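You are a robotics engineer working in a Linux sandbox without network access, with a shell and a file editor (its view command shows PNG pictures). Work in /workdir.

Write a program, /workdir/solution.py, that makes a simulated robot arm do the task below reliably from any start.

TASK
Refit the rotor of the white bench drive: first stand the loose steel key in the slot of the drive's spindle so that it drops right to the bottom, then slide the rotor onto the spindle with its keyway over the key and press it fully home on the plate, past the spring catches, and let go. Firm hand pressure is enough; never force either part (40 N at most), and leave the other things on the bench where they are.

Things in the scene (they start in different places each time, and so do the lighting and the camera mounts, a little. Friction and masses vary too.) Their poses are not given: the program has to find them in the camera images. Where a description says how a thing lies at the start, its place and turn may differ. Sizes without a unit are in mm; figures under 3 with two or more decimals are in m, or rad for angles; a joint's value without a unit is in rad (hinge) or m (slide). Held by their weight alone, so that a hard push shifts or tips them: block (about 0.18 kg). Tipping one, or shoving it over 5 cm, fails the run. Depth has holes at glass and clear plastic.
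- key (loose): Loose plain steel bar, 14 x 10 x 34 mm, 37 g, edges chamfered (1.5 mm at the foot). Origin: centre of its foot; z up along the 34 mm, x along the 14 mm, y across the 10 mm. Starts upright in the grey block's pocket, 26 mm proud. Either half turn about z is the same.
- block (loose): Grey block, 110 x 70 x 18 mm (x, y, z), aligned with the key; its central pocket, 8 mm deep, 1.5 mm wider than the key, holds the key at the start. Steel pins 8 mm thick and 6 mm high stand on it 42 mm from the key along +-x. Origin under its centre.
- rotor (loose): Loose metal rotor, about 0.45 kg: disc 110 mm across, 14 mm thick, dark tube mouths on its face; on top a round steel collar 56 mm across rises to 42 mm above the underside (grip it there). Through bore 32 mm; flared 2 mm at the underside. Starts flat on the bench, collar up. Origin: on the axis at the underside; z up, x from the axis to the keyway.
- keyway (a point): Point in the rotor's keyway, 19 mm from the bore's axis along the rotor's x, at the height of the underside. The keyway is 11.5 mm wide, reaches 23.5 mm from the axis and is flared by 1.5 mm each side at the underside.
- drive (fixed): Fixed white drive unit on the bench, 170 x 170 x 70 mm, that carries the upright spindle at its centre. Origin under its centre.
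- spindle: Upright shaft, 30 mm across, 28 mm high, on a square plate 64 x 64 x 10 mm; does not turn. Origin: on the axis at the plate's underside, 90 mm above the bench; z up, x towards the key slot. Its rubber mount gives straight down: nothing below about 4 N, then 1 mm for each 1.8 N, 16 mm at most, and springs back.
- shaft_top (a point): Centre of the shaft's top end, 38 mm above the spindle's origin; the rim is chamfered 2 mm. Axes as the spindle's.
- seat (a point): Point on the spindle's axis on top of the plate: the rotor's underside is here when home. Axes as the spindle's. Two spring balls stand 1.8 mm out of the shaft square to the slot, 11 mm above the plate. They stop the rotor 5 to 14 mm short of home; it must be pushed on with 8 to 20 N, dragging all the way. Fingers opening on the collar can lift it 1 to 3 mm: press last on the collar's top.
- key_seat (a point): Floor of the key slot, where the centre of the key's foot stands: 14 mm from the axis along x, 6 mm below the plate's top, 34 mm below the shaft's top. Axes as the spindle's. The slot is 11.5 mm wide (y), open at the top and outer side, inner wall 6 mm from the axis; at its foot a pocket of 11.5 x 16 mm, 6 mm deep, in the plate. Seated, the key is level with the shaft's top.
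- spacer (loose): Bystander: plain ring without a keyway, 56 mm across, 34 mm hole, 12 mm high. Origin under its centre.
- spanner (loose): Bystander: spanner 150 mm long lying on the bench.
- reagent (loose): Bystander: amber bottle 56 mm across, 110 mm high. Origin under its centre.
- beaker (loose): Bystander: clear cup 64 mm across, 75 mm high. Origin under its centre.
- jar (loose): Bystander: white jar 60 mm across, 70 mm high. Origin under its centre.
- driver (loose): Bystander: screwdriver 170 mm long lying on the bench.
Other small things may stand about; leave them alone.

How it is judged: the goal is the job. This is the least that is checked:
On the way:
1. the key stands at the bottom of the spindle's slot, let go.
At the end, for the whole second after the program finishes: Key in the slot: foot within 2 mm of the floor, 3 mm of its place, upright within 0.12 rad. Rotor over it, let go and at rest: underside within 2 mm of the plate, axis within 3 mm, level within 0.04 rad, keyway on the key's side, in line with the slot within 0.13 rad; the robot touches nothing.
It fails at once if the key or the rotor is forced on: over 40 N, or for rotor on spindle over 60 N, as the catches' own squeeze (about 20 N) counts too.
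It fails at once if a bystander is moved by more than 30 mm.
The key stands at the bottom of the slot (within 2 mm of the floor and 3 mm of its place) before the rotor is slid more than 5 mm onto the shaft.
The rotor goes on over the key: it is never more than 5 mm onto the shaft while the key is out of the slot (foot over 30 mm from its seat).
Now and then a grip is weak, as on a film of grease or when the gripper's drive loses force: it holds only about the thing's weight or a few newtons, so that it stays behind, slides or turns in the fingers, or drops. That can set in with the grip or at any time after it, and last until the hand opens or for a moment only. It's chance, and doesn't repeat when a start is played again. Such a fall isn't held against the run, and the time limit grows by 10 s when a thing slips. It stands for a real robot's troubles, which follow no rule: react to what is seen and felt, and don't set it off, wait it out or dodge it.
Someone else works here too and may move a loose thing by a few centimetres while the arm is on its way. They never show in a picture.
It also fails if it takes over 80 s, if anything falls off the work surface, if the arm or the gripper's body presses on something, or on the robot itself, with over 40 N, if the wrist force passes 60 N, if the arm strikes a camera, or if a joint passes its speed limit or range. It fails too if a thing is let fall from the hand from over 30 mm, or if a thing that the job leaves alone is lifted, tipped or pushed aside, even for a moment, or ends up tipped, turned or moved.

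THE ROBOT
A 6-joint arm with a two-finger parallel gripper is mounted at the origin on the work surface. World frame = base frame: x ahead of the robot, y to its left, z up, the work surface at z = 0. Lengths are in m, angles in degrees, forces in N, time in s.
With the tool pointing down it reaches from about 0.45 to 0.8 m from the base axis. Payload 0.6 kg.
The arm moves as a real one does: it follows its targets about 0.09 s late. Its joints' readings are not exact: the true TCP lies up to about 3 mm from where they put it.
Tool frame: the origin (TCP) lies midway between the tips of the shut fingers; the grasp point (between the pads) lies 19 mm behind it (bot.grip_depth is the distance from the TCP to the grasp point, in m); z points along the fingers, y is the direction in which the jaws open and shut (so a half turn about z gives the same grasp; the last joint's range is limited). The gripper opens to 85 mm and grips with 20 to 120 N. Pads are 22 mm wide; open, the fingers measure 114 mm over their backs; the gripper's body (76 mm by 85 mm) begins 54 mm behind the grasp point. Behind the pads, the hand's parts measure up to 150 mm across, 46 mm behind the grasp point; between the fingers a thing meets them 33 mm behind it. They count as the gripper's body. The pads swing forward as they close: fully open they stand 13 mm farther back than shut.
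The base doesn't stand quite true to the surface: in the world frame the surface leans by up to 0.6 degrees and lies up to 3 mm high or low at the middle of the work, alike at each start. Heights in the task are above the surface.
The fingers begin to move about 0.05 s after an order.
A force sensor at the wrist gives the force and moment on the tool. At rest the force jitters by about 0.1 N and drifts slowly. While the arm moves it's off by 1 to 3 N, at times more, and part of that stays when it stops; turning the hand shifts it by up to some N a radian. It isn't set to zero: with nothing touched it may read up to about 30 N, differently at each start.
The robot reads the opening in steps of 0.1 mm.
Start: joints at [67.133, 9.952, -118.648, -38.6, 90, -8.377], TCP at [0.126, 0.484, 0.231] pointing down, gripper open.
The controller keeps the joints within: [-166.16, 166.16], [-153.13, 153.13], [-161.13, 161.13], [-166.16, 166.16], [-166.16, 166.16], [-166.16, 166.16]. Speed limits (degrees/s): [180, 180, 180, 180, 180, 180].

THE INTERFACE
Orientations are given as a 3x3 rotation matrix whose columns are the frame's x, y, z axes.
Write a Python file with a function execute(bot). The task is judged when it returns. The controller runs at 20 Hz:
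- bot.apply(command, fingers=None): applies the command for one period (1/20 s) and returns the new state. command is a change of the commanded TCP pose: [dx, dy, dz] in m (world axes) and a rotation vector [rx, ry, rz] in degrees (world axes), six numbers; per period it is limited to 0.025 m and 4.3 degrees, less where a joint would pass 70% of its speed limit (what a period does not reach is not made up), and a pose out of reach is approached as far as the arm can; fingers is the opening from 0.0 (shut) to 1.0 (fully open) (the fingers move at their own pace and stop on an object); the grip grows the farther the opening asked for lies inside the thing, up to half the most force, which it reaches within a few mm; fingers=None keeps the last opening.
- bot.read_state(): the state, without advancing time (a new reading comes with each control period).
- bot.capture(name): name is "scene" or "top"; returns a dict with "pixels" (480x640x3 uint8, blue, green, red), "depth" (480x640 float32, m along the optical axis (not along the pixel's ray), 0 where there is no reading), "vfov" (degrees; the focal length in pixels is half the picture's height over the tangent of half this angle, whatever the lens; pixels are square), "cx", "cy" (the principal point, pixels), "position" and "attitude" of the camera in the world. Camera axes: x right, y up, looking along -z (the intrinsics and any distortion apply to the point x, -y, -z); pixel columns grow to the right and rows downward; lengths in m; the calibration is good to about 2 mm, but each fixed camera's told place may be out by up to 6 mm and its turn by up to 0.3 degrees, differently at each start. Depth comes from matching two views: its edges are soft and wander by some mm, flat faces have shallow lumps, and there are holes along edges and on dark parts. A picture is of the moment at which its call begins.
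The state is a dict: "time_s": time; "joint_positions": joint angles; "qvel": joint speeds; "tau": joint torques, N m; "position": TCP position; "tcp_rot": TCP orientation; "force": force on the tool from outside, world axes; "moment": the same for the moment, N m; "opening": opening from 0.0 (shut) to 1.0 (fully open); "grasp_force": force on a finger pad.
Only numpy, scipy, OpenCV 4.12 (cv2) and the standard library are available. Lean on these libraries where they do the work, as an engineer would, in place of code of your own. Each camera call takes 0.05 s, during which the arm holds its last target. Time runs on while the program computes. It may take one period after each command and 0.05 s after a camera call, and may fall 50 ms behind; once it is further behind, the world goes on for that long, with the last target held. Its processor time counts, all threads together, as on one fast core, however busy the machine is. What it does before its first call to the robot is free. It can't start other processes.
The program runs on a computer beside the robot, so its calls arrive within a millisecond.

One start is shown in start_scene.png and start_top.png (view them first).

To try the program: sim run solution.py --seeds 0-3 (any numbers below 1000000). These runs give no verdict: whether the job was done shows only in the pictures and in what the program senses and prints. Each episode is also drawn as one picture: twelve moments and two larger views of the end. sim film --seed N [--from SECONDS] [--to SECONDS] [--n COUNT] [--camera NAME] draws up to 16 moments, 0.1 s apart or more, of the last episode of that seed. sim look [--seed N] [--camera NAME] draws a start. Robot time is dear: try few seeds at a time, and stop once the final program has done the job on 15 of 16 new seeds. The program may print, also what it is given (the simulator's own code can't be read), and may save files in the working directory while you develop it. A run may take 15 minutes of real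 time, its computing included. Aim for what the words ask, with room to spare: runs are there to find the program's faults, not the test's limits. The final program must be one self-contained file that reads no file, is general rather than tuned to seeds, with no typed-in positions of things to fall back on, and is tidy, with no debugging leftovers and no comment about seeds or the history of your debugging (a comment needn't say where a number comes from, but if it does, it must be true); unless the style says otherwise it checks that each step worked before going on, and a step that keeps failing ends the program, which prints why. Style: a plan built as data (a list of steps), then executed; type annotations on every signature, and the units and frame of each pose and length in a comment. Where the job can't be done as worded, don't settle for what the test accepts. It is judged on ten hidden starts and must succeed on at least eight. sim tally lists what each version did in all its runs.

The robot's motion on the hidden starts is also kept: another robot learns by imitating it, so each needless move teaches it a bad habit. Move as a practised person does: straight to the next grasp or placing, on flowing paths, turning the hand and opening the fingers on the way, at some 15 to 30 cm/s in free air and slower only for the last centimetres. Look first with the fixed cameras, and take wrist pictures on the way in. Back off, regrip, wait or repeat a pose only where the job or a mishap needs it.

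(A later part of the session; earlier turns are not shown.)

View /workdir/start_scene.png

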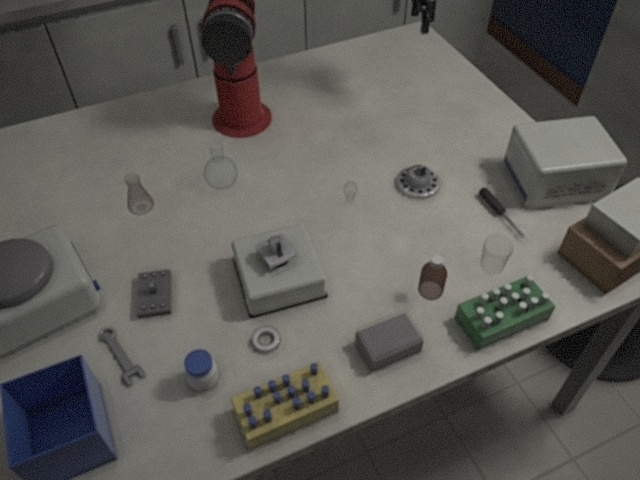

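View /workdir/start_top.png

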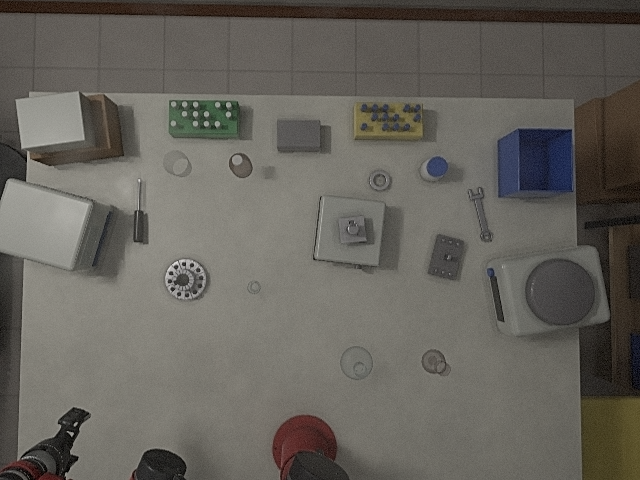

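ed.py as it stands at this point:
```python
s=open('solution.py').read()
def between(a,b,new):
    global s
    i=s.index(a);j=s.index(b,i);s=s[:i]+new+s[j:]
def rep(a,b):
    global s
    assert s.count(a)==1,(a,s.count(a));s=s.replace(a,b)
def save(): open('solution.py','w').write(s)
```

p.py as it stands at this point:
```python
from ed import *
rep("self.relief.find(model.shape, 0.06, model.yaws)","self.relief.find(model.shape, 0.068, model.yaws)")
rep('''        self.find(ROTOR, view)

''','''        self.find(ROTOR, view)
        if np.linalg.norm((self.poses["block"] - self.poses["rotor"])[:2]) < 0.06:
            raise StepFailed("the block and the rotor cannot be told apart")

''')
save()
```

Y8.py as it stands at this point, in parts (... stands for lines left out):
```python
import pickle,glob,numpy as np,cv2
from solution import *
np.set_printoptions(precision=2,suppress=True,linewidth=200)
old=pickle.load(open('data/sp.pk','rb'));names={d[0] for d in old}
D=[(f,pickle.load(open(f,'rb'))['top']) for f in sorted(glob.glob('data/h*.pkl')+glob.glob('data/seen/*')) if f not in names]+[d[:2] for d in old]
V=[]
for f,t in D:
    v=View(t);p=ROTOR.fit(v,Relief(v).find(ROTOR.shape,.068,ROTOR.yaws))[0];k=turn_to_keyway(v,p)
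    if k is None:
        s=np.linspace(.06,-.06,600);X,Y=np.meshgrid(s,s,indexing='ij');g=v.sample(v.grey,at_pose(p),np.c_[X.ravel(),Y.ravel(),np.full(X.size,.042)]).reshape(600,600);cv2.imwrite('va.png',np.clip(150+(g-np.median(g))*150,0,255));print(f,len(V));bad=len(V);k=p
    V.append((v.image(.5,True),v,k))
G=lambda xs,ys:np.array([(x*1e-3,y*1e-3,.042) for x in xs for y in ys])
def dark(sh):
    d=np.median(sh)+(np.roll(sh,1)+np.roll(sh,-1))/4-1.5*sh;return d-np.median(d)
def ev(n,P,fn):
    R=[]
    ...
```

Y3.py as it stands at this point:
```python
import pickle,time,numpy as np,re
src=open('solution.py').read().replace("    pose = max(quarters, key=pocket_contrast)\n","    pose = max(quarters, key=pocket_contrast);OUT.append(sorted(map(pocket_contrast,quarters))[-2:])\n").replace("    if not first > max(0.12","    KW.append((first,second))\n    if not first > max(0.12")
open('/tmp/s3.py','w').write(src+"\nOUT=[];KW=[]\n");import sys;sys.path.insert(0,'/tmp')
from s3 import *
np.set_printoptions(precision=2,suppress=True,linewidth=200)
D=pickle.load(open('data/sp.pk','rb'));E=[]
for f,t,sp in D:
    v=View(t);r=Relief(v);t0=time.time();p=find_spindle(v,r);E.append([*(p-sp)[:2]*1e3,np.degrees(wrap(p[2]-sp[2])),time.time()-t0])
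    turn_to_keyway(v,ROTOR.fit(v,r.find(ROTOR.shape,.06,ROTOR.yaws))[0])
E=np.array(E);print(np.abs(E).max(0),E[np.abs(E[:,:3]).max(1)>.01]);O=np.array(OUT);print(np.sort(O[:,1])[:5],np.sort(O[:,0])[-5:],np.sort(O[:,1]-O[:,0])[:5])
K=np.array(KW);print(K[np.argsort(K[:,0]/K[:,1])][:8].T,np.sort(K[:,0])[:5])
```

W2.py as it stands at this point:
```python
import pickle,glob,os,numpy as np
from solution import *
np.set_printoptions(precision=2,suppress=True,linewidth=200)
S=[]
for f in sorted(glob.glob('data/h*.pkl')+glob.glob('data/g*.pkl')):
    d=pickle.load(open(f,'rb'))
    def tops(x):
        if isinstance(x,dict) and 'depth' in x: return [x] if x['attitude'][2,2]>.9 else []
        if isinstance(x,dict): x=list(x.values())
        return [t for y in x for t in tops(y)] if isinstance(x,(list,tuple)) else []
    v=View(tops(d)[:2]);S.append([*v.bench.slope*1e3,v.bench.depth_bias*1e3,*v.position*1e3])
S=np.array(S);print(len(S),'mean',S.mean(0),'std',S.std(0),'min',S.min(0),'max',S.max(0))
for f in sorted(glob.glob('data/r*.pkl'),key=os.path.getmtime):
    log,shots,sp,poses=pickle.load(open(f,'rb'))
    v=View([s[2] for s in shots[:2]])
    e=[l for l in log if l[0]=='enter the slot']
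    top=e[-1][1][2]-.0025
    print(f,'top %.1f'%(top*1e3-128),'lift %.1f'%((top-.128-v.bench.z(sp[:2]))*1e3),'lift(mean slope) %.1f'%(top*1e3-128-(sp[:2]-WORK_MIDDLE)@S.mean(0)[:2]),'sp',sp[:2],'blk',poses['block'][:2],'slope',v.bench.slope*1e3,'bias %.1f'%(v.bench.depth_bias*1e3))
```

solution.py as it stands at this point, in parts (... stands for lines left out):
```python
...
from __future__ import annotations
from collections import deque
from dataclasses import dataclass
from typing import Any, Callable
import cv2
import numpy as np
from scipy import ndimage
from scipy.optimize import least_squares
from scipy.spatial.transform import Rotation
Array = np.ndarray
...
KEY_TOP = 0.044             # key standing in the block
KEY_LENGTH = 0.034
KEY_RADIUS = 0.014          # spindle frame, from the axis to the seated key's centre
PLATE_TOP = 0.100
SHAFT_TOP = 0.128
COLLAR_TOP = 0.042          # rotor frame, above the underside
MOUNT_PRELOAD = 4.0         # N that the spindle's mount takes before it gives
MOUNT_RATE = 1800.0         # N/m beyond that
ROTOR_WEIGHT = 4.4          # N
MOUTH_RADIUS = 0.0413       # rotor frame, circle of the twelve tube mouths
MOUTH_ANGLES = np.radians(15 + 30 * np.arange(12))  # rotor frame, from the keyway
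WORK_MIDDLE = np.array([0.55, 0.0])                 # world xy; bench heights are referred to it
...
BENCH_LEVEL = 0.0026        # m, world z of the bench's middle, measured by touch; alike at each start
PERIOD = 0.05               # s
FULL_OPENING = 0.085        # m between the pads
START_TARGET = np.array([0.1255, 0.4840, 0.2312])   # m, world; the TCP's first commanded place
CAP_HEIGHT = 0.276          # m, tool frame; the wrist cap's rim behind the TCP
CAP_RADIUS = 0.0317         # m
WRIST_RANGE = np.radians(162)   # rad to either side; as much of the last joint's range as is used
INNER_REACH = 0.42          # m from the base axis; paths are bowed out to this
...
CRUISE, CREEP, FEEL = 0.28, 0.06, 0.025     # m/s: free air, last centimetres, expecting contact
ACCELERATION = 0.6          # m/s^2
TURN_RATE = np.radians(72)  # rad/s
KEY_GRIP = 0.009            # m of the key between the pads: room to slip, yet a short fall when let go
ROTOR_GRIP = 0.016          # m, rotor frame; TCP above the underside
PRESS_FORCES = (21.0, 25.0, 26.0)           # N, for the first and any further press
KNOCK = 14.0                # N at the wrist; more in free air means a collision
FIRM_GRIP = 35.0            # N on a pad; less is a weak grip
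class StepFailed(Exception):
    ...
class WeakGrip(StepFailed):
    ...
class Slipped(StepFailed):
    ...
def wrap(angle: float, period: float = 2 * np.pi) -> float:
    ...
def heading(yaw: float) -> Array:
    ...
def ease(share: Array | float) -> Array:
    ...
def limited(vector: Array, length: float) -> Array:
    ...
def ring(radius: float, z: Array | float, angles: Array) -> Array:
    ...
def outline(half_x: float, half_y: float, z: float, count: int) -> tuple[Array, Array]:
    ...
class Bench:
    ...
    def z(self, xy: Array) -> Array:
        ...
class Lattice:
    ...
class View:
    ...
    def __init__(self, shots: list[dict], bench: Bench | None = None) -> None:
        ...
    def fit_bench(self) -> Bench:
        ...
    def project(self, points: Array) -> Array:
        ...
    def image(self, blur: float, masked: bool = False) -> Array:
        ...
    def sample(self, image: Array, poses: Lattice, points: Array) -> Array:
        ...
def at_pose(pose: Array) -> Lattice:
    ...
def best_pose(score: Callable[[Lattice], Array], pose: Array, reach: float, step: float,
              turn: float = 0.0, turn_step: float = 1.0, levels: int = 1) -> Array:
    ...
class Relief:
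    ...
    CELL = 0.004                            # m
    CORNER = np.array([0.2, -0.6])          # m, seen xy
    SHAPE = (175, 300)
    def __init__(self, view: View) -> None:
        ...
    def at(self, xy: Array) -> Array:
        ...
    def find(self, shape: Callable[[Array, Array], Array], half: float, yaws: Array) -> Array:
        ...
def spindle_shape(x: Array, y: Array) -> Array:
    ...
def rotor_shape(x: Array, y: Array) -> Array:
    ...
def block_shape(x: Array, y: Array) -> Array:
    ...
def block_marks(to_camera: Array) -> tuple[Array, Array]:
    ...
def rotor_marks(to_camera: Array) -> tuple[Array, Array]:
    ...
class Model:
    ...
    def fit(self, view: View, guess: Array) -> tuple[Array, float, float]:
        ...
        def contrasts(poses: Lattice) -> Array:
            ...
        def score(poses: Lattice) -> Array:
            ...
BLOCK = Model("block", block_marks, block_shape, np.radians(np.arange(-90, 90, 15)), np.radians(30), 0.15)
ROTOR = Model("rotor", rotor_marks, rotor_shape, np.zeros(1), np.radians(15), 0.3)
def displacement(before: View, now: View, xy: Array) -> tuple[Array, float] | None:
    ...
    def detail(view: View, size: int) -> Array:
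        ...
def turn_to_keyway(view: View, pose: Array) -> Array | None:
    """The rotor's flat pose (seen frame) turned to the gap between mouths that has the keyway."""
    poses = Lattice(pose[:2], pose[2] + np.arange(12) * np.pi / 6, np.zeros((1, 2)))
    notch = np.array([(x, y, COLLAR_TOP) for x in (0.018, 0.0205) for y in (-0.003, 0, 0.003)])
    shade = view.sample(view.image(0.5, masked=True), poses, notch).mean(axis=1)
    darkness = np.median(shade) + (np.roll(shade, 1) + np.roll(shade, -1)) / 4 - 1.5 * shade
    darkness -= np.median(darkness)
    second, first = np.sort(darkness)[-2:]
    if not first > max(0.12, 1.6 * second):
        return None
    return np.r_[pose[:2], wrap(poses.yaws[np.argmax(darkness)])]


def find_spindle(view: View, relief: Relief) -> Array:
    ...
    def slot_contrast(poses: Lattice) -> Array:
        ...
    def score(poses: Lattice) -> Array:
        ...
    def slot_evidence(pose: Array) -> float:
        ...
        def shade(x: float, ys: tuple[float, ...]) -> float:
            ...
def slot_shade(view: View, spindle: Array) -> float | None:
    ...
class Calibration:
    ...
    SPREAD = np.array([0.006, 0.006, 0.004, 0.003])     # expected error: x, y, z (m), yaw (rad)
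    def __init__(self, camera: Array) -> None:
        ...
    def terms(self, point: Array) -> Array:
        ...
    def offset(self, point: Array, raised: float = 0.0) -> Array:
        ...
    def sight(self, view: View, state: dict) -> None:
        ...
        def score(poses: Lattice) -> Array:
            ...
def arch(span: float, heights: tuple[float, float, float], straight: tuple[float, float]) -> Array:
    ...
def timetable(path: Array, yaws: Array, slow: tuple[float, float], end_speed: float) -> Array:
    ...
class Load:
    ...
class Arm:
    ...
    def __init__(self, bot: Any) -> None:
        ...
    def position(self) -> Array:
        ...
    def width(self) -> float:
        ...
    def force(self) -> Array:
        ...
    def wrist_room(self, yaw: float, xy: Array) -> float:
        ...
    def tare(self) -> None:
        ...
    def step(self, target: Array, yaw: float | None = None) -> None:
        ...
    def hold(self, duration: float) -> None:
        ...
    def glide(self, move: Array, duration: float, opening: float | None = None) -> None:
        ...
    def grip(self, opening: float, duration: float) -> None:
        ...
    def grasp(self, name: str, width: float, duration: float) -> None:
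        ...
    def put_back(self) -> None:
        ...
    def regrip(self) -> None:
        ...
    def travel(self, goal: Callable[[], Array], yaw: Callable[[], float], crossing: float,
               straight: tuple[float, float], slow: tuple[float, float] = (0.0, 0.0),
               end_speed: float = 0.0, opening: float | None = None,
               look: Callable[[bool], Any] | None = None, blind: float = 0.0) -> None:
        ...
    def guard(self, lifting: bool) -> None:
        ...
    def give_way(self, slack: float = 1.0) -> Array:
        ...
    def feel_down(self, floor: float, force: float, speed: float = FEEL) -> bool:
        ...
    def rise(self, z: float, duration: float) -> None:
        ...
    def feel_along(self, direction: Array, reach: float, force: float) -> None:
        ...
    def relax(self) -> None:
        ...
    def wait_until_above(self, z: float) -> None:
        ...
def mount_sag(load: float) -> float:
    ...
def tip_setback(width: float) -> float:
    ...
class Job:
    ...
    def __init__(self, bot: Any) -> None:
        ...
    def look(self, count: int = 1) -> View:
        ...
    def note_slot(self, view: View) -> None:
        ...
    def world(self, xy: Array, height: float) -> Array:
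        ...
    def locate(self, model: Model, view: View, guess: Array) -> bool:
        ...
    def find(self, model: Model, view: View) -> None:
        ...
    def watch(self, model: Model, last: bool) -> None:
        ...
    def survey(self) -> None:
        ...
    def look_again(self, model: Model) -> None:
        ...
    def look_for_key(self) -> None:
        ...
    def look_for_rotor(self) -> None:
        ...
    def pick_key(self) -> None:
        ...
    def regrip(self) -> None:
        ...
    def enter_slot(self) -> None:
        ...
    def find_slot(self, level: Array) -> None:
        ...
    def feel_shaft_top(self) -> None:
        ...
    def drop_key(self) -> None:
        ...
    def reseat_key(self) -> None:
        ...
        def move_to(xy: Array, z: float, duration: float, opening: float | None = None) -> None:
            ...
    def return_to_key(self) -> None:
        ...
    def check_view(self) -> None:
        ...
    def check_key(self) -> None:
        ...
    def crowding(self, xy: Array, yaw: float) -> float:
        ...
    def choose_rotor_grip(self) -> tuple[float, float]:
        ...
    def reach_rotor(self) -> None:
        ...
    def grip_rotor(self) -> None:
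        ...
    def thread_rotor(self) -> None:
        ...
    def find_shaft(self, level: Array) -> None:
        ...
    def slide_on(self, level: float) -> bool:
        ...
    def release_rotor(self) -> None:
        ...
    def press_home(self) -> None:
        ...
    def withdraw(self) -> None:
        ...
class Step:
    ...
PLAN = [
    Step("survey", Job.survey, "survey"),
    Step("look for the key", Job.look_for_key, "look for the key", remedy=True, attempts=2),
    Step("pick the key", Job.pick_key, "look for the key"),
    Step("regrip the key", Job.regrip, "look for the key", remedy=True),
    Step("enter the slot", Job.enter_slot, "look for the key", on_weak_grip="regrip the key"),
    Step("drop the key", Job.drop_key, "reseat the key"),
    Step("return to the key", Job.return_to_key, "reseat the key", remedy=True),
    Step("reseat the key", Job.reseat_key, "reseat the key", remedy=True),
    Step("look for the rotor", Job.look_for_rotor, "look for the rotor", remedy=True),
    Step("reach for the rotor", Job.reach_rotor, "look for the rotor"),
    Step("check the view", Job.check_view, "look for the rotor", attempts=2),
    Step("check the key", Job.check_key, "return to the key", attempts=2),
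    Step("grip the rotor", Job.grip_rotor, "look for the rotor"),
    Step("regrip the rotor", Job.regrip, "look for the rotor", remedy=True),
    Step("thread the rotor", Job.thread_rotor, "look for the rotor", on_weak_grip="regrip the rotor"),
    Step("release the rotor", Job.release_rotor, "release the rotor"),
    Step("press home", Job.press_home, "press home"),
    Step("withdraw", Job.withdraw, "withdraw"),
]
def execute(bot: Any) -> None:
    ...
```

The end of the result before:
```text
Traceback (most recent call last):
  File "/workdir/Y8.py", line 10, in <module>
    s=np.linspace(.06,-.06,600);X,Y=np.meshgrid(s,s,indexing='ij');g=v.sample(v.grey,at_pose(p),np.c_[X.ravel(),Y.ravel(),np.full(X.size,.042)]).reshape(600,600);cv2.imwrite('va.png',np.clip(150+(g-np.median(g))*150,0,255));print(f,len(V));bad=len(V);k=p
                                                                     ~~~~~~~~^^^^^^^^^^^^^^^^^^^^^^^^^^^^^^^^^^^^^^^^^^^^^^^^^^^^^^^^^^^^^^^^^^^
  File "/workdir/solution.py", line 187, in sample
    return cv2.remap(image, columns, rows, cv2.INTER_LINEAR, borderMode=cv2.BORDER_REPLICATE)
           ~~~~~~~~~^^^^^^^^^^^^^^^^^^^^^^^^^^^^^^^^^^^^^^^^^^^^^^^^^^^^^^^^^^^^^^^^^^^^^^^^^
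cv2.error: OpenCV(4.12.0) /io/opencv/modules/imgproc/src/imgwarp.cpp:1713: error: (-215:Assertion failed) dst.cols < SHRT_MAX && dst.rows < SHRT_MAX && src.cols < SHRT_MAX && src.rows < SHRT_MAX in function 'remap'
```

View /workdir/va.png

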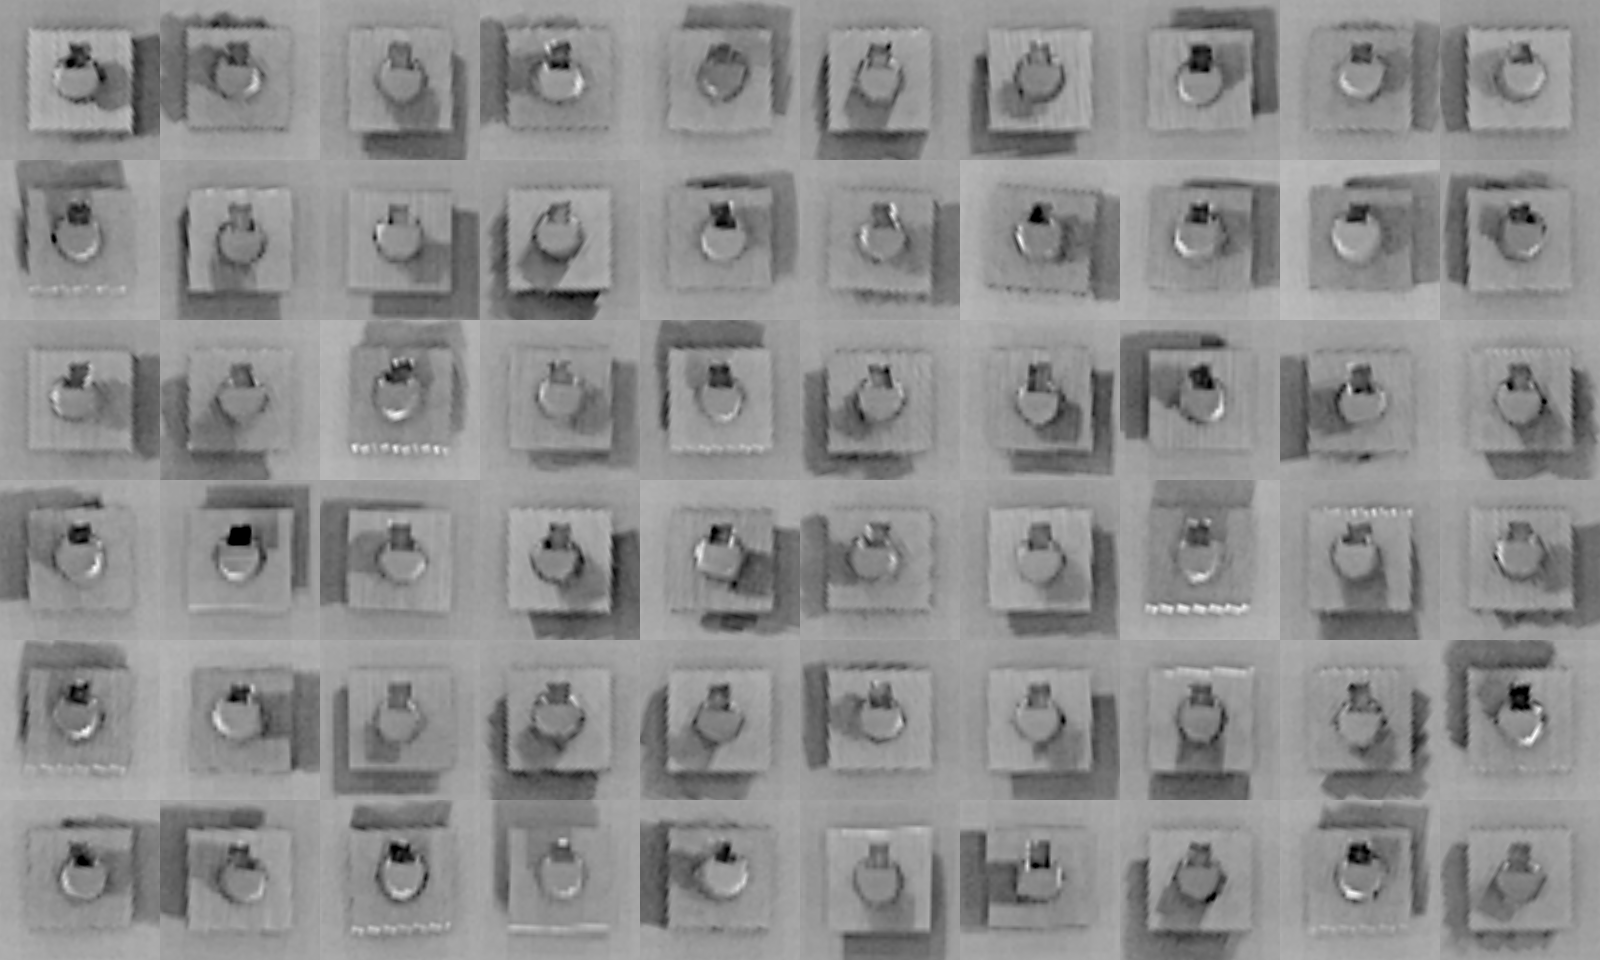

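```bash
cd /workdir && sed -i 's/-.06,600)/-.06,180)/; s/reshape(600,600)/reshape(180,180).repeat(3,0).repeat(3,1)/' Y8.py; python3 Y8.py
```

View /workdir/va.png

```text
data/h37721.pkl 26
[18, 20.5][-3, 0, 3] mean first [0.3  0.43 0.44] ratio [4.15 4.28 4.31 4.44] bad (6, array([0.16, 0.19], dtype=float32))
   med first [0.26 0.43 0.47] ratio [3.55 3.74 3.8  3.83] bad (6, array([0.12, 0.12], dtype=float32))
   lowhalf first [0.27 0.32 0.37] ratio [2.3  2.53 2.68 2.74] bad (6, array([0.14, 0.33], dtype=float32))
   q25 first [0.28 0.37 0.38] ratio [2.27 2.51 2.54 2.87] bad (6, array([0.14, 0.36], dtype=float32))
[18, 20.5][-4, -2, 0, 2, 4] mean first [0.31 0.4  0.44] ratio [3.55 3.87 4.02 4.04] bad (8, array([0.16, 0.18], dtype=float32))
   med first [0.28 0.42 0.46] ratio [2.74 3.53 3.68 4.22] bad (6, array([0.17, 0.31], dtype=float32))
   lowhalf first [0.26 0.28 0.37] ratio [2.2  2.35 2.35 2.38] bad (6, array([0.15, 0.21], dtype=float32))
   q25 first [0.26 0.3  0.38] ratio [2.28 2.3  2.38 2.57] bad (6, array([0.16, 0.19], dtype=float32))
[17.5, 19.5, 21.5][-3, 0, 3] mean first [0.31 0.4  0.41] ratio [3.96 4.17 4.17 4.36] bad (6, array([0.15, 0.17], dtype=float32))
   med first [0.3  0.42 0.47] ratio [2.98 3.46 3.79 3.85] bad (8, array([0.14, 0.15], dtype=float32))
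   lowhalf first [0.26 0.29 0.36] ratio [2.34 2.36 2.6  2.65] bad (6, array([0.13, 0.31], dtype=float32))
   q25 first [0.27 0.37 0.39] ratio [1.97 1.97 1.97 1.97] bad (6, array([0.19, 0.35], dtype=float32))
[17.5, 19.5, 21.5][-4, -2, 0, 2, 4] mean first [0.31 0.39 0.41] ratio [3.74 3.84 4.12 4.14] bad (8, array([0.15, 0.16], dtype=float32))
   med first [0.32 0.41 0.45] ratio [3.22 3.97 4.44 4.47] bad (6, array([0.12, 0.26], dtype=float32))
   lowhalf first [0.23 0.27 0.36] ratio [2.11 2.13 2.26 2.58] bad (6, array([0.13, 0.17], dtype=float32))
   q25 first [0.26 0.26 0.36] ratio [2.14 2.64 2.67 2.85] bad (6, array([0.17, 0.18], dtype=float32))
[17, 19, 21][-3, 0, 3] mean first [0.29 0.38 0.41] ratio [3.28 3.31 3.39 3.59] bad (6, array([0.12, 0.15], dtype=float32))
   med first [0.26 0.42 0.43] ratio [2.67 3.17 3.25 3.44] bad (0, array([0.11, 0.15], dtype=float32))
   lowhalf first [0.21 0.25 0.34] ratio [1.23 1.84 1.99 2.02] bad (6, array([0.09, 0.24], dtype=float32))
   q25 first [0.22 0.33 0.34] ratio [1.32 1.51 1.52 1.83] bad (6, array([0.17, 0.31], dtype=float32))
[17, 19, 21][-4, -2, 0, 2, 4] mean first [0.29 0.39 0.39] ratio [3.22 3.3  3.36 3.41] bad (6, array([0.12, 0.12], dtype=float32))
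   med first [0.26 0.4  0.41] ratio [2.31 2.4  2.68 3.89] bad (6, array([0.12, 0.27], dtype=float32))
   lowhalf first [0.2  0.21 0.34] ratio [1.13 1.76 1.82 2.02] bad (0, array([0.11, 0.13], dtype=float32))
   q25 first [0.21 0.24 0.34] ratio [1.31 1.75 1.77 2.05] bad (0, array([0.11, 0.11], dtype=float32))
[ WARN:0@1.428] global loadsave.cpp:1063 imwrite_ Unsupported depth image for selected encoder is fallbacked to CV_8U.
```

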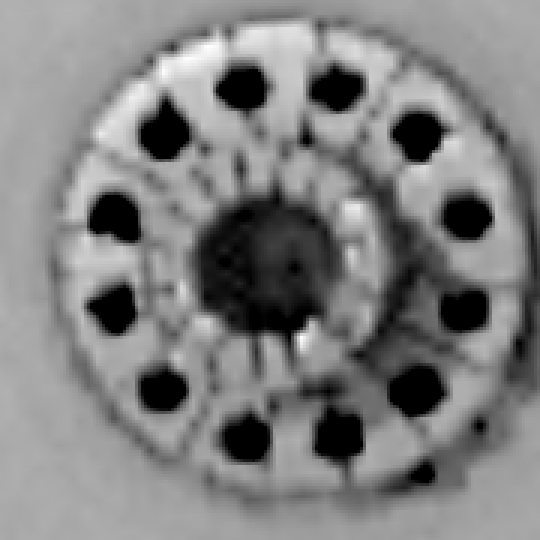

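```bash
cd /workdir && cat > p.py <<'E'
from ed import *
rep('''    shade = view.sample(view.image(0.5, masked=True), poses, notch).mean(axis=1)
''','''    samples = view.sample(view.image(0.5, masked=True), poses, notch)
    shade = (samples.mean(axis=1) + np.quantile(samples, 0.25, axis=1)) / 2     # a wall of it may be lit
''')
rep("max(0.12, 1.6 * second)","max(0.12, 1.3 * second)")
save()
E
cp solution.py old.py; python3 p.py; awk 'length>108' solution.py; python3 -W error - <<'E'
import pickle,glob,numpy as np,old as O
from solution import *
old=pickle.load(open('data/sp.pk','rb'));names={d[0] for d in old}
D=[(f,pickle.load(open(f,'rb'))['top']) for f in sorted(glob.glob('data/h*.pkl')+glob.glob('data/seen/*')) if f not in names]+[d[:2] for d in old]
for f,t in D:
    v=View(t);p=ROTOR.fit(v,Relief(v).find(ROTOR.shape,.068,ROTOR.yaws))[0];a,b=turn_to_keyway(v,p),O.turn_to_keyway(v,p)
    if a is None or b is None or abs(a[2]-b[2])>.01: print(f,p,a,b)
v.height[:]=1;print(len(D),turn_to_keyway(v,p))
E
sim run solution.py --seeds 600-607 | grep -v drawn
```

```text
data/h37721.pkl [ 0.469       0.228      -0.10471976] [0.469     0.228     3.0368729] None
160 None
seed 600: ran (23.65 s, 0.1 s of it while the program computed)
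  peaks (forces smoothed over 0.04 s; joint_speed as a share of its limit): {'wrist_N': 13.08, 'joint_speed': 0.23}
  printed:
    enter the slot: the grip on the key went weak on lifting
    regrip the key: the fingers closed to 3.9 mm, not on the key
    look for the key: the key is not in the block, and a fallen key cannot be stood up again
    pick the key: the fingers closed to 0.0 mm, not on the key
    pick the key: the fingers closed to 0.0 mm, not on the key
    pick the key: the fingers closed to 0.0 mm, not on the key
    Stopped: 'pick the key' failed 3 times.
seed 601: ran (22.0 s, 0.1 s of it while the program computed)
  peaks (forces smoothed over 0.04 s; joint_speed as a share of its limit): {'wrist_N': 21.06, 'joint_speed': 0.59}
  printed:
    The key is seated and the rotor is home.
seed 602: ran (20.85 s, 0.1 s of it while the program computed)
  peaks (forces smoothed over 0.04 s; joint_speed as a share of its limit): {'wrist_N': 21.25, 'joint_speed': 0.57}
  printed:
    The key is seated and the rotor is home.
seed 603: ran (19.89 s, 0.09 s of it while the program computed)
  peaks (forces smoothed over 0.04 s; joint_speed as a share of its limit): {'wrist_N': 21.44, 'joint_speed': 0.6}
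  printed:
    The key is seated and the rotor is home.
seed 604: ran (28.13 s, 0.08 s of it while the program computed)
  peaks (forces smoothed over 0.04 s; joint_speed as a share of its limit): {'wrist_N': 21.51, 'joint_speed': 0.38}; upsets: ['rotor was moved 19 mm at 11.1 s']
  printed:
    The key is seated and the rotor is home.
seed 605: ran (23.68 s, 0.08 s of it while the program computed)
  peaks (forces smoothed over 0.04 s; joint_speed as a share of its limit): {'wrist_N': 21.64, 'joint_speed': 0.46}
  printed:
    The key is seated and the rotor is home.
seed 606: ran (21.53 s, 0.08 s of it while the program computed)
  peaks (forces smoothed over 0.04 s; joint_speed as a share of its limit): {'wrist_N': 22.33, 'joint_speed': 0.54}; upsets: ['rotor was moved 31 mm at 1.4 s']
  printed:
    The key is seated and the rotor is home.
seed 607: ran (22.78 s, 0.08 s of it while the program computed)
  peaks (forces smoothed over 0.04 s; joint_speed as a share of its limit): {'wrist_N': 21.58, 'joint_speed': 0.47}; upsets: ['rotor was moved 21 mm at 11.3 s']
  printed:
    The key is seated and the rotor is home.
8 run
Exception ignored in: <_io.FileIO name='data/sp.pk' mode='rb' closefd=True>
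Traceback (most recent call last):
  File "<stdin>", line 3, in <module>
ResourceWarning: unclosed file <_io.BufferedReader name='data/sp.pk'>
Exception ignored in: <_io.FileIO name='data/h00051.pkl' mode='rb' closefd=True>
Traceback (most recent call last):
  File "<stdin>", line 4, in <module>
ResourceWarning: unclosed file <_io.BufferedReader name='data/h00051.pkl'>
Exception ignored in: <_io.FileIO name='data/h00363.pkl' mode='rb' closefd=True>
Traceback (most recent call last):
  File "<stdin>", line 4, in <module>
ResourceWarning: unclosed file <_io.BufferedReader name='data/h00363.pkl'>
Exception ignored in: <_io.FileIO name='data/h02059.pkl' mode='rb' closefd=True>
Traceback (most recent call last):
  File "<stdin>", line 4, in <module>
ResourceWarning: unclosed file <_io.BufferedReader name='data/h02059.pkl'>
Exception ignored in: <_io.FileIO name='data/h03658.pkl' mode='rb' closefd=True>
Traceback (most recent call last):
  File "<stdin>", line 4, in <module>
ResourceWarning: unclosed file <_io.BufferedReader name='data/h03658.pkl'>
Exception ignored in: <_io.FileIO name='data/h05159.pkl' mode='rb' closefd=True>
Traceback (most recent call last):
  File "<stdin>", line 4, in <module>
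ResourceWarning: unclosed file <_io.BufferedReader name='data/h05159.pkl'>
Exception ignored in: <_io.FileIO name='data/h06157.pkl' mode='rb' closefd=True>
Traceback (most recent call last):
  File "<stdin>", line 4, in <module>
ResourceWarning: unclosed file <_io.BufferedReader name='data/h06157.pkl'>
Exception ignored in: <_io.FileIO name='data/h07580.pkl' mode='rb' closefd=True>
Traceback (most recent call last):
  File "<stdin>", line 4, in <module>
ResourceWarning: unclosed file <_io.BufferedReader name='data/h07580.pkl'>
Exception ignored in: <_io.FileIO name='data/h07764.pkl' mode='rb' closefd=True>
Traceback (most recent call last):
  File "<stdin>", line 4, in <module>
ResourceWarning: unclosed file <_io.BufferedReader name='data/h07764.pkl'>
Exception ignored in: <_io.FileIO name='data/h10201.pkl' mode='rb' closefd=True>
Traceback (most recent call last):
  File "<stdin>", line 4, in <module>
ResourceWarning: unclosed file <_io.BufferedReader name='data/h10201.pkl'>
Exception ignored in: <_io.FileIO name='data/h11211.pkl' mode='rb' closefd=True>
Traceback (most recent call last):
  File "<stdin>", line 4, in <module>
ResourceWarning: unclosed file <_io.BufferedReader name='data/h11211.pkl'>
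Exception ignored in: <_io.FileIO name='data/h14148.pkl' mode='rb' closefd=True>
Traceback (most recent call last):
  File "<stdin>", line 4, in <module>
ResourceWarning: unclosed file <_io.BufferedReader name='data/h14148.pkl'>
Exception ignored in: <_io.FileIO name='data/h17960.pkl' mode='rb' closefd=True>
Traceback (most recent call last):
  File "<stdin>", line 4, in <module>
ResourceWarning: unclosed file <_io.BufferedReader name='data/h17960.pkl'>
Exception ignored in: <_io.FileIO name='data/h18678.pkl' mode='rb' closefd=True>
Traceback (most recent call last):
  File "<stdin>", line 4, in <module>
ResourceWarning: unclosed file <_io.BufferedReader name='data/h18678.pkl'>
Exception ignored in: <_io.FileIO name='data/h18682.pkl' mode='rb' closefd=True>
Traceback (most recent call last):
  File "<stdin>", line 4, in <module>
ResourceWarning: unclosed file <_io.BufferedReader name='data/h18682.pkl'>
Exception ignored in: <_io.FileIO name='data/h19469.pkl' mode='rb' closefd=True>
Traceback (most recent call last):
  File "<stdin>", line 4, in <module>
ResourceWarning: unclosed file <_io.BufferedReader name='data/h19469.pkl'>
Exception ignored in: <_io.FileIO name='data/h24940.pkl' mode='rb' closefd=True>
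Traceback (most recent call last):
  File "<stdin>", line 4, in <module>
ResourceWarning: unclosed file <_io.BufferedReader name='data/h24940.pkl'>
Exception ignored in: <_io.FileIO name='data/h25793.pkl' mode='rb' closefd=True>
Traceback (most recent call last):
  File "<stdin>", line 4, in <module>
ResourceWarning: unclosed file <_io.BufferedReader name='data/h25793.pkl'>
Exception ignored in: <_io.FileIO name='data/h28357.pkl' mode='rb' closefd=True>
Traceback (most recent call last):
  File "<stdin>", line 4, in <module>
ResourceWarning: unclosed file <_io.BufferedReader name='data/h28357.pkl'>
Exception ignored in: <_io.FileIO name='data/h30064.pkl' mode='rb' closefd=True>
Traceback (most recent call last):
  File "<stdin>", line 4, in <module>
ResourceWarning: unclosed file <_io.BufferedReader name='data/h30064.pkl'>
Exception ignored in: <_io.FileIO name='data/h30670.pkl' mode='rb' closefd=True>
Traceback (most recent call last):
  File "<stdin>", line 4, in <module>
ResourceWarning: unclosed file <_io.BufferedReader name='data/h30670.pkl'>
Exception ignored in: <_io.FileIO name='data/h31816.pkl' mode='rb' closefd=True>
Traceback (most recent call last):
  File "<stdin>", line 4, in <module>
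ResourceWarning: unclosed file <_io.BufferedReader name='data/h31816.pkl'>
Exception ignored in: <_io.FileIO name='data/h32492.pkl' mode='rb' closefd=True>
Traceback (most recent call last):
  File "<stdin>", line 4, in <module>
ResourceWarning: unclosed file <_io.BufferedReader name='data/h32492.pkl'>
Exception ignored in: <_io.FileIO name='data/h34082.pkl' mode='rb' closefd=True>
Traceback (most recent call last):
  File "<stdin>", line 4, in <module>
ResourceWarning: unclosed file <_io.BufferedReader name='data/h34082.pkl'>
Exception ignored in: <_io.FileIO name='data/h36032.pkl' mode='rb' closefd=True>
Traceback (most recent call last):
  File "<stdin>", line 4, in <module>
ResourceWarning: unclosed file <_io.BufferedReader name='data/h36032.pkl'>
Exception ignored in: <_io.FileIO name='data/h36436.pkl' mode='rb' closefd=True>
Traceback (most recent call last):
  File "<stdin>", line 4, in <module>
ResourceWarning: unclosed file <_io.BufferedReader name='data/h36436.pkl'>
Exception ignored in: <_io.FileIO name='data/h37505.pkl' mode='rb' closefd=True>
Traceback (most recent call last):
  File "<stdin>", line 4, in <module>
ResourceWarning: unclosed file <_io.BufferedReader name='data/h37505.pkl'>
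Exception ignored in: <_io.FileIO name='data/h37721.pkl' mode='rb' closefd=True>
Traceback (most recent call last):
  File "<stdin>", line 4, in <module>
ResourceWarning: unclosed file <_io.BufferedReader name='data/h37721.pkl'>
Exception ignored in: <_io.FileIO name='data/h38378.pkl' mode='rb' closefd=True>
Traceback (most recent call last):
  File "<stdin>", line 4, in <module>
ResourceWarning: unclosed file <_io.BufferedReader name='data/h38378.pkl'>
Exception ignored in: <_io.FileIO name='data/h39198.pkl' mode='rb' closefd=True>
Traceback (most recent call last):
  File "<stdin>", line 4, in <module>
ResourceWarning: unclosed file <_io.BufferedReader name='data/h39198.pkl'>
Exception ignored in: <_io.FileIO name='data/h42676.pkl' mode='rb' closefd=True>
Traceback (most recent call last):
  File "<stdin>", line 4, in <module>
ResourceWarning: unclosed file <_io.BufferedReader name='data/h42676.pkl'>
Exception ignored in: <_io.FileIO name='data/h46664.pkl' mode='rb' closefd=True>
Traceback (most recent call last):
  File "<stdin>", line 4, in <module>
ResourceWarning: unclosed file <_io.BufferedReader name='data/h46664.pkl'>
Exception ignored in: <_io.FileIO name='data/h50244.pkl' mode='rb' closefd=True>
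Traceback (most recent call last):
  File "<stdin>", line 4, in <module>
ResourceWarning: unclosed file <_io.BufferedReader name='data/h50244.pkl'>
Exception ignored in: <_io.FileIO name='data/h50770.pkl' mode='rb' closefd=True>
Traceback (most recent call last):
  File "<stdin>", line 4, in <module>
ResourceWarning: unclosed file <_io.BufferedReader name='data/h50770.pkl'>
Exception ignored in: <_io.FileIO name='data/h51522.pkl' mode='rb' closefd=True>
Traceback (most recent call last):
  File "<stdin>", line 4, in <module>
ResourceWarning: unclosed file <_io.BufferedReader name='data/h51522.pkl'>
Exception ignored in: <_io.FileIO name='data/h52259.pkl' mode='rb' closefd=True>
Traceback (most recent call last):
  File "<stdin>", line 4, in <module>
ResourceWarning: unclosed file <_io.BufferedReader name='data/h52259.pkl'>
Exception ignored in: <_io.FileIO name='data/h54337.pkl' mode='rb' closefd=True>
Traceback (most recent call last):
  File "<stdin>", line 4, in <module>
ResourceWarning: unclosed file <_io.BufferedReader name='data/h54337.pkl'>
Exception ignored in: <_io.FileIO name='data/h61784.pkl' mode='rb' closefd=True>
Traceback (most recent call last):
  File "<stdin>", line 4, in <module>
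ResourceWarning: unclosed file <_io.BufferedReader name='data/h61784.pkl'>
Exception ignored in: <_io.FileIO name='data/h61842.pkl' mode='rb' closefd=True>
Traceback (most recent call last):
  File "<stdin>", line 4, in <module>
ResourceWarning: unclosed file <_io.BufferedReader name='data/h61842.pkl'>
Exception ignored in: <_io.FileIO name='data/h66515.pkl' mode='rb' closefd=True>
Traceback (most recent call last):
  File "<stdin>", line 4, in <module>
ResourceWarning: unclosed file <_io.BufferedReader name='data/h66515.pkl'>
Exception ignored in: <_io.FileIO name='data/h66529.pkl' mode='rb' closefd=True>
Traceback (most recent call last):
  File "<stdin>", line 4, in <module>
ResourceWarning: unclosed file <_io.BufferedReader name='data/h66529.pkl'>
Exception ignored in: <_io.FileIO name='data/h66816.pkl' mode='rb' closefd=True>
Traceback (most recent call last):
  File "<stdin>", line 4, in <module>
ResourceWarning: unclosed file <_io.BufferedReader name='data/h66816.pkl'>
Exception ignored in: <_io.FileIO name='data/h68502.pkl' mode='rb' closefd=True>
Traceback (most recent call last):
  File "<stdin>", line 4, in <module>
ResourceWarning: unclosed file <_io.BufferedReader name='data/h68502.pkl'>
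Exception ignored in: <_io.FileIO name='data/h69925.pkl' mode='rb' closefd=True>
Traceback (most recent call last):
  File "<stdin>", line 4, in <module>
ResourceWarning: unclosed file <_io.BufferedReader name='data/h69925.pkl'>
Exception ignored in: <_io.FileIO name='data/h70668.pkl' mode='rb' closefd=True>
Traceback (most recent call last):
  File "<stdin>", line 4, in <module>
ResourceWarning: unclosed file <_io.BufferedReader name='data/h70668.pkl'>
Exception ignored in: <_io.FileIO name='data/h71490.pkl' mode='rb' closefd=True>
Traceback (most recent call last):
  File "<stdin>", line 4, in <module>
ResourceWarning: unclosed file <_io.BufferedReader name='data/h71490.pkl'>
Exception ignored in: <_io.FileIO name='data/h75013.pkl' mode='rb' closefd=True>
Traceback (most recent call last):
  File "<stdin>", line 4, in <module>
ResourceWarning: unclosed file <_io.BufferedReader name='data/h75013.pkl'>
Exception ignored in: <_io.FileIO name='data/h77008.pkl' mode='rb' closefd=True>
Traceback (most recent call last):
  File "<stdin>", line 4, in <module>
ResourceWarning: unclosed file <_io.BufferedReader name='data/h77008.pkl'>
Exception ignored in: <_io.FileIO name='data/h77314.pkl' mode='rb' closefd=True>
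Traceback (most recent call last):
  File "<stdin>", line 4, in <module>
ResourceWarning: unclosed file <_io.BufferedReader name='data/h77314.pkl'>
Exception ignored in: <_io.FileIO name='data/h78118.pkl' mode='rb' closefd=True>
Traceback (most recent call last):
  File "<stdin>", line 4, in <module>
ResourceWarning: unclosed file <_io.BufferedReader name='data/h78118.pkl'>
Exception ignored in: <_io.FileIO name='data/h79994.pkl' mode='rb' closefd=True>
Traceback (most recent call last):
  File "<stdin>", line 4, in <module>
ResourceWarning: unclosed file <_io.BufferedReader name='data/h79994.pkl'>
Exception ignored in: <_io.FileIO name='data/h80346.pkl' mode='rb' closefd=True>
Traceback (most recent call last):
  File "<stdin>", line 4, in <module>
ResourceWarning: unclosed file <_io.BufferedReader name='data/h80346.pkl'>
Exception ignored in: <_io.FileIO name='data/h82780.pkl' mode='rb' closefd=True>
Traceback (most recent call last):
  File "<stdin>", line 4, in <module>
ResourceWarning: unclosed file <_io.BufferedReader name='data/h82780.pkl'>
Exception ignored in: <_io.FileIO name='data/h83589.pkl' mode='rb' closefd=True>
Traceback (most recent call last):
  File "<stdin>", line 4, in <module>
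ResourceWarning: unclosed file <_io.BufferedReader name='data/h83589.pkl'>
Exception ignored in: <_io.FileIO name='data/h88457.pkl' mode='rb' closefd=True>
Traceback (most recent call last):
  File "<stdin>", line 4, in <module>
ResourceWarning: unclosed file <_io.BufferedReader name='data/h88457.pkl'>
Exception ignored in: <_io.FileIO name='data/h89153.pkl' mode='rb' closefd=True>
Traceback (most recent call last):
  File "<stdin>", line 4, in <module>
ResourceWarning: unclosed file <_io.BufferedReader name='data/h89153.pkl'>
Exception ignored in: <_io.FileIO name='data/h92758.pkl' mode='rb' closefd=True>
Traceback (most recent call last):
  File "<stdin>", line 4, in <module>
ResourceWarning: unclosed file <_io.BufferedReader name='data/h92758.pkl'>
Exception ignored in: <_io.FileIO name='data/h94771.pkl' mode='rb' closefd=True>
Traceback (most recent call last):
  File "<stdin>", line 4, in <module>
ResourceWarning: unclosed file <_io.BufferedReader name='data/h94771.pkl'>
Exception ignored in: <_io.FileIO name='data/h94819.pkl' mode='rb' closefd=True>
Traceback (most recent call last):
  File "<stdin>", line 4, in <module>
ResourceWarning: unclosed file <_io.BufferedReader name='data/h94819.pkl'>
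Exception ignored in: <_io.FileIO name='data/h95603.pkl' mode='rb' closefd=True>
Traceback (most recent call last):
  File "<stdin>", line 4, in <module>
ResourceWarning: unclosed file <_io.BufferedReader name='data/h95603.pkl'>
Exception ignored in: <_io.FileIO name='data/h99125.pkl' mode='rb' closefd=True>
Traceback (most recent call last):
  File "<stdin>", line 4, in <module>
ResourceWarning: unclosed file <_io.BufferedReader name='data/h99125.pkl'>
Exception ignored in: <_io.FileIO name='data/seen/h00800.pkl' mode='rb' closefd=True>
Traceback (most recent call last):
  File "<stdin>", line 4, in <module>
ResourceWarning: unclosed file <_io.BufferedReader name='data/seen/h00800.pkl'>
Exception ignored in: <_io.FileIO name='data/seen/h01078.pkl' mode='rb' closefd=True>
Traceback (most recent call last):
  File "<stdin>", line 4, in <module>
ResourceWarning: unclosed file <_io.BufferedReader name='data/seen/h01078.pkl'>
Exception ignored in: <_io.FileIO name='data/seen/h01360.pkl' mode='rb' closefd=True>
Traceback (most recent call last):
  File "<stdin>", line 4, in <module>
ResourceWarning: unclosed file <_io.BufferedReader name='data/seen/h01360.pkl'>
Exception ignored in: <_io.FileIO name='data/seen/h06390.pkl' mode='rb' closefd=True>
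Traceback (most recent call last):
  File "<stdin>", line 4, in <module>
ResourceWarning: unclosed file <_io.BufferedReader name='data/seen/h06390.pkl'>
Exception ignored in: <_io.FileIO name='data/seen/h06723.pkl' mode='rb' closefd=True>
Traceback (most recent call last):
  File "<stdin>", line 4, in <module>
ResourceWarning: unclosed file <_io.BufferedReader name='data/seen/h06723.pkl'>
Exception ignored in: <_io.FileIO name='data/seen/h07988.pkl' mode='rb' closefd=True>
Traceback (most recent call last):
  File "<stdin>", line 4, in <module>
ResourceWarning: unclosed file <_io.BufferedReader name='data/seen/h07988.pkl'>
Exception ignored in: <_io.FileIO name='data/seen/h10284.pkl' mode='rb' closefd=True>
Traceback (most recent call last):
  File "<stdin>", line 4, in <module>
ResourceWarning: unclosed file <_io.BufferedReader name='data/seen/h10284.pkl'>
Exception ignored in: <_io.FileIO name='data/seen/h11068.pkl' mode='rb' closefd=True>
Traceback (most recent call last):
  File "<stdin>", line 4, in <module>
ResourceWarning: unclosed file <_io.BufferedReader name='data/seen/h11068.pkl'>
Exception ignored in: <_io.FileIO name='data/seen/h12952.pkl' mode='rb' closefd=True>
Traceback (most recent call last):
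  File "<stdin>", line 4, in <module>
ResourceWarning: unclosed file <_io.BufferedReader name='data/seen/h12952.pkl'>
Exception ignored in: <_io.FileIO name='data/seen/h14815.pkl' mode='rb' closefd=True>
Traceback (most recent call last):
  File "<stdin>", line 4, in <module>
ResourceWarning: unclosed file <_io.BufferedReader name='data/seen/h14815.pkl'>
Exception ignored in: <_io.FileIO name='data/seen/h15694.pkl' mode='rb' closefd=True>
Traceback (most recent call last):
  File "<stdin>", line 4, in <module>
ResourceWarning: unclosed file <_io.BufferedReader name='data/seen/h15694.pkl'>
Exception ignored in: <_io.FileIO name='data/seen/h20127.pkl' mode='rb' closefd=True>
Traceback (most recent call last):
  File "<stdin>", line 4, in <module>
ResourceWarning: unclosed file <_io.BufferedReader name='data/seen/h20127.pkl'>
Exception ignored in: <_io.FileIO name='data/seen/h20892.pkl' mode='rb' closefd=True>
Traceback (most recent call last):
  File "<stdin>", line 4, in <module>
ResourceWarning: unclosed file <_io.BufferedReader name='data/seen/h20892.pkl'>
Exception ignored in: <_io.FileIO name='data/seen/h21463.pkl' mode='rb' closefd=True>
Traceback (most recent call last):
  File "<stdin>", line 4, in <module>
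ResourceWarning: unclosed file <_io.BufferedReader name='data/seen/h21463.pkl'>
Exception ignored in: <_io.FileIO name='data/seen/h22920.pkl' mode='rb' closefd=True>
Traceback (most recent call last):
  File "<stdin>", line 4, in <module>
ResourceWarning: unclosed file <_io.BufferedReader name='data/seen/h22920.pkl'>
Exception ignored in: <_io.FileIO name='data/seen/h25645.pkl' mode='rb' closefd=True>
Traceback (most recent call last):
  File "<stdin>", line 4, in <module>
ResourceWarning: unclosed file <_io.BufferedReader name='data/seen/h25645.pkl'>
Exception ignored in: <_io.FileIO name='data/seen/h33014.pkl' mode='rb' closefd=True>
Traceback (most recent call last):
  File "<stdin>", line 4, in <module>
ResourceWarning: unclosed file <_io.BufferedReader name='data/seen/h33014.pkl'>
Exception ignored in: <_io.FileIO name='data/seen/h39593.pkl' mode='rb' closefd=True>
Traceback (most recent call last):
  File "<stdin>", line 4, in <module>
ResourceWarning: unclosed file <_io.BufferedReader name='data/seen/h39593.pkl'>
Exception ignored in: <_io.FileIO name='data/seen/h41306.pkl' mode='rb' closefd=True>
Traceback (most recent call last):
  File "<stdin>", line 4, in <module>
ResourceWarning: unclosed file <_io.BufferedReader name='data/seen/h41306.pkl'>
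Exception ignored in: <_io.FileIO name='data/seen/h42391.pkl' mode='rb' closefd=True>
Traceback (most recent call last):
  File "<stdin>", line 4, in <module>
ResourceWarning: unclosed file <_io.BufferedReader name='data/seen/h42391.pkl'>
Exception ignored in: <_io.FileIO name='data/seen/h43169.pkl' mode='rb' closefd=True>
Traceback (most recent call last):
  File "<stdin>", line 4, in <module>
ResourceWarning: unclosed file <_io.BufferedReader name='data/seen/h43169.pkl'>
Exception ignored in: <_io.FileIO name='data/seen/h44994.pkl' mode='rb' closefd=True>
Traceback (most recent call last):
  File "<stdin>", line 4, in <module>
ResourceWarning: unclosed file <_io.BufferedReader name='data/seen/h44994.pkl'>
Exception ignored in: <_io.FileIO name='data/seen/h46232.pkl' mode='rb' closefd=True>
Traceback (most recent call last):
  File "<stdin>", line 4, in <module>
ResourceWarning: unclosed file <_io.BufferedReader name='data/seen/h46232.pkl'>
Exception ignored in: <_io.FileIO name='data/seen/h47376.pkl' mode='rb' closefd=True>
Traceback (most recent call last):
  File "<stdin>", line 4, in <module>
ResourceWarning: unclosed file <_io.BufferedReader name='data/seen/h47376.pkl'>
Exception ignored in: <_io.FileIO name='data/seen/h48197.pkl' mode='rb' closefd=True>
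Traceback (most recent call last):
  File "<stdin>", line 4, in <module>
ResourceWarning: unclosed file <_io.BufferedReader name='data/seen/h48197.pkl'>
Exception ignored in: <_io.FileIO name='data/seen/h49752.pkl' mode='rb' closefd=True>
Traceback (most recent call last):
  File "<stdin>", line 4, in <module>
ResourceWarning: unclosed file <_io.BufferedReader name='data/seen/h49752.pkl'>
Exception ignored in: <_io.FileIO name='data/seen/h50995.pkl' mode='rb' closefd=True>
Traceback (most recent call last):
  File "<stdin>", line 4, in <module>
ResourceWarning: unclosed file <_io.BufferedReader name='data/seen/h50995.pkl'>
Exception ignored in: <_io.FileIO name='data/seen/h51454.pkl' mode='rb' closefd=True>
Traceback (most recent call last):
  File "<stdin>", line 4, in <module>
ResourceWarning: unclosed file <_io.BufferedReader name='data/seen/h51454.pkl'>
Exception ignored in: <_io.FileIO name='data/seen/h53324.pkl' mode='rb' closefd=True>
Traceback (most recent call last):
  File "<stdin>", line 4, in <module>
ResourceWarning: unclosed file <_io.BufferedReader name='data/seen/h53324.pkl'>
Exception ignored in: <_io.FileIO name='data/seen/h56313.pkl' mode='rb' closefd=True>
Traceback (most recent call last):
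  File "<stdin>", line 4, in <module>
ResourceWarning: unclosed file <_io.BufferedReader name='data/seen/h56313.pkl'>
Exception ignored in: <_io.FileIO name='data/seen/h56947.pkl' mode='rb' closefd=True>
Traceback (most recent call last):
  File "<stdin>", line 4, in <module>
ResourceWarning: unclosed file <_io.BufferedReader name='data/seen/h56947.pkl'>
Exception ignored in: <_io.FileIO name='data/seen/h56999.pkl' mode='rb' closefd=True>
Traceback (most recent call last):
  File "<stdin>", line 4, in <module>
ResourceWarning: unclosed file <_io.BufferedReader name='data/seen/h56999.pkl'>
Exception ignored in: <_io.FileIO name='data/seen/h62681.pkl' mode='rb' closefd=True>
Traceback (most recent call last):
  File "<stdin>", line 4, in <module>
ResourceWarning: unclosed file <_io.BufferedReader name='data/seen/h62681.pkl'>
Exception ignored in: <_io.FileIO name='data/seen/h64040.pkl' mode='rb' closefd=True>
Traceback (most recent call last):
  File "<stdin>", line 4, in <module>
ResourceWarning: unclosed file <_io.BufferedReader name='data/seen/h64040.pkl'>
Exception ignored in: <_io.FileIO name='data/seen/h64176.pkl' mode='rb' closefd=True>
Traceback (most recent call last):
  File "<stdin>", line 4, in <module>
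ResourceWarning: unclosed file <_io.BufferedReader name='data/seen/h64176.pkl'>
Exception ignored in: <_io.FileIO name='data/seen/h65478.pkl' mode='rb' closefd=True>
Traceback (most recent call last):
  File "<stdin>", line 4, in <module>
ResourceWarning: unclosed file <_io.BufferedReader name='data/seen/h65478.pkl'>
Exception ignored in: <_io.FileIO name='data/seen/h69386.pkl' mode='rb' closefd=True>
Traceback (most recent call last):
  File "<stdin>", line 4, in <module>
ResourceWarning: unclosed file <_io.BufferedReader name='data/seen/h69386.pkl'>
Exception ignored in: <_io.FileIO name='data/seen/h72028.pkl' mode='rb' closefd=True>
Traceback (most recent call last):
  File "<stdin>", line 4, in <module>
ResourceWarning: unclosed file <_io.BufferedReader name='data/seen/h72028.pkl'>
Exception ignored in: <_io.FileIO name='data/seen/h76025.pkl' mode='rb' closefd=True>
Traceback (most recent call last):
  File "<stdin>", line 4, in <module>
ResourceWarning: unclosed file <_io.BufferedReader name='data/seen/h76025.pkl'>
Exception ignored in: <_io.FileIO name='data/seen/h77002.pkl' mode='rb' closefd=True>
Traceback (most recent call last):
  File "<stdin>", line 4, in <module>
ResourceWarning: unclosed file <_io.BufferedReader name='data/seen/h77002.pkl'>
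Exception ignored in: <_io.FileIO name='data/seen/h77451.pkl' mode='rb' closefd=True>
Traceback (most recent call last):
  File "<stdin>", line 4, in <module>
ResourceWarning: unclosed file <_io.BufferedReader name='data/seen/h77451.pkl'>
Exception ignored in: <_io.FileIO name='data/seen/h80082.pkl' mode='rb' closefd=True>
Traceback (most recent call last):
  File "<stdin>", line 4, in <module>
ResourceWarning: unclosed file <_io.BufferedReader name='data/seen/h80082.pkl'>
Exception ignored in: <_io.FileIO name='data/seen/h80864.pkl' mode='rb' closefd=True>
Traceback (most recent call last):
  File "<stdin>", line 4, in <module>
ResourceWarning: unclosed file <_io.BufferedReader name='data/seen/h80864.pkl'>
Exception ignored in: <_io.FileIO name='data/seen/h86346.pkl' mode='rb' closefd=True>
Traceback (most recent call last):
  File "<stdin>", line 4, in <module>
ResourceWarning: unclosed file <_io.BufferedReader name='data/seen/h86346.pkl'>
Exception ignored in: <_io.FileIO name='data/seen/h87039.pkl' mode='rb' closefd=True>
Traceback (most recent call last):
  File "<stdin>", line 4, in <module>
ResourceWarning: unclosed file <_io.BufferedReader name='data/seen/h87039.pkl'>
Exception ignored in: <_io.FileIO name='data/seen/h88656.pkl' mode='rb' closefd=True>
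Traceback (most recent call last):
  File "<stdin>", line 4, in <module>
ResourceWarning: unclosed file <_io.BufferedReader name='data/seen/h88656.pkl'>
Exception ignored in: <_io.FileIO name='data/seen/h90614.pkl' mode='rb' closefd=True>
Traceback (most recent call last):
  File "<stdin>", line 4, in <module>
ResourceWarning: unclosed file <_io.BufferedReader name='data/seen/h90614.pkl'>
Exception ignored in: <_io.FileIO name='data/seen/h91414.pkl' mode='rb' closefd=True>
Traceback (most recent call last):
  File "<stdin>", line 4, in <module>
ResourceWarning: unclosed file <_io.BufferedReader name='data/seen/h91414.pkl'>
Exception ignored in: <_io.FileIO name='data/seen/h92082.pkl' mode='rb' closefd=True>
Traceback (most recent call last):
  File "<stdin>", line 4, in <module>
ResourceWarning: unclosed file <_io.BufferedReader name='data/seen/h92082.pkl'>
Exception ignored in: <_io.FileIO name='data/seen/h92952.pkl' mode='rb' closefd=True>
Traceback (most recent call last):
  File "<stdin>", line 4, in <module>
ResourceWarning: unclosed file <_io.BufferedReader name='data/seen/h92952.pkl'>
Exception ignored in: <_io.FileIO name='data/seen/h93498.pkl' mode='rb' closefd=True>
Traceback (most recent call last):
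  File "<stdin>", line 4, in <module>
ResourceWarning: unclosed file <_io.BufferedReader name='data/seen/h93498.pkl'>
Exception ignored in: <_io.FileIO name='data/seen/h99908.pkl' mode='rb' closefd=True>
Traceback (most recent call last):
  File "<stdin>", line 4, in <module>
ResourceWarning: unclosed file <_io.BufferedReader name='data/seen/h99908.pkl'>
```

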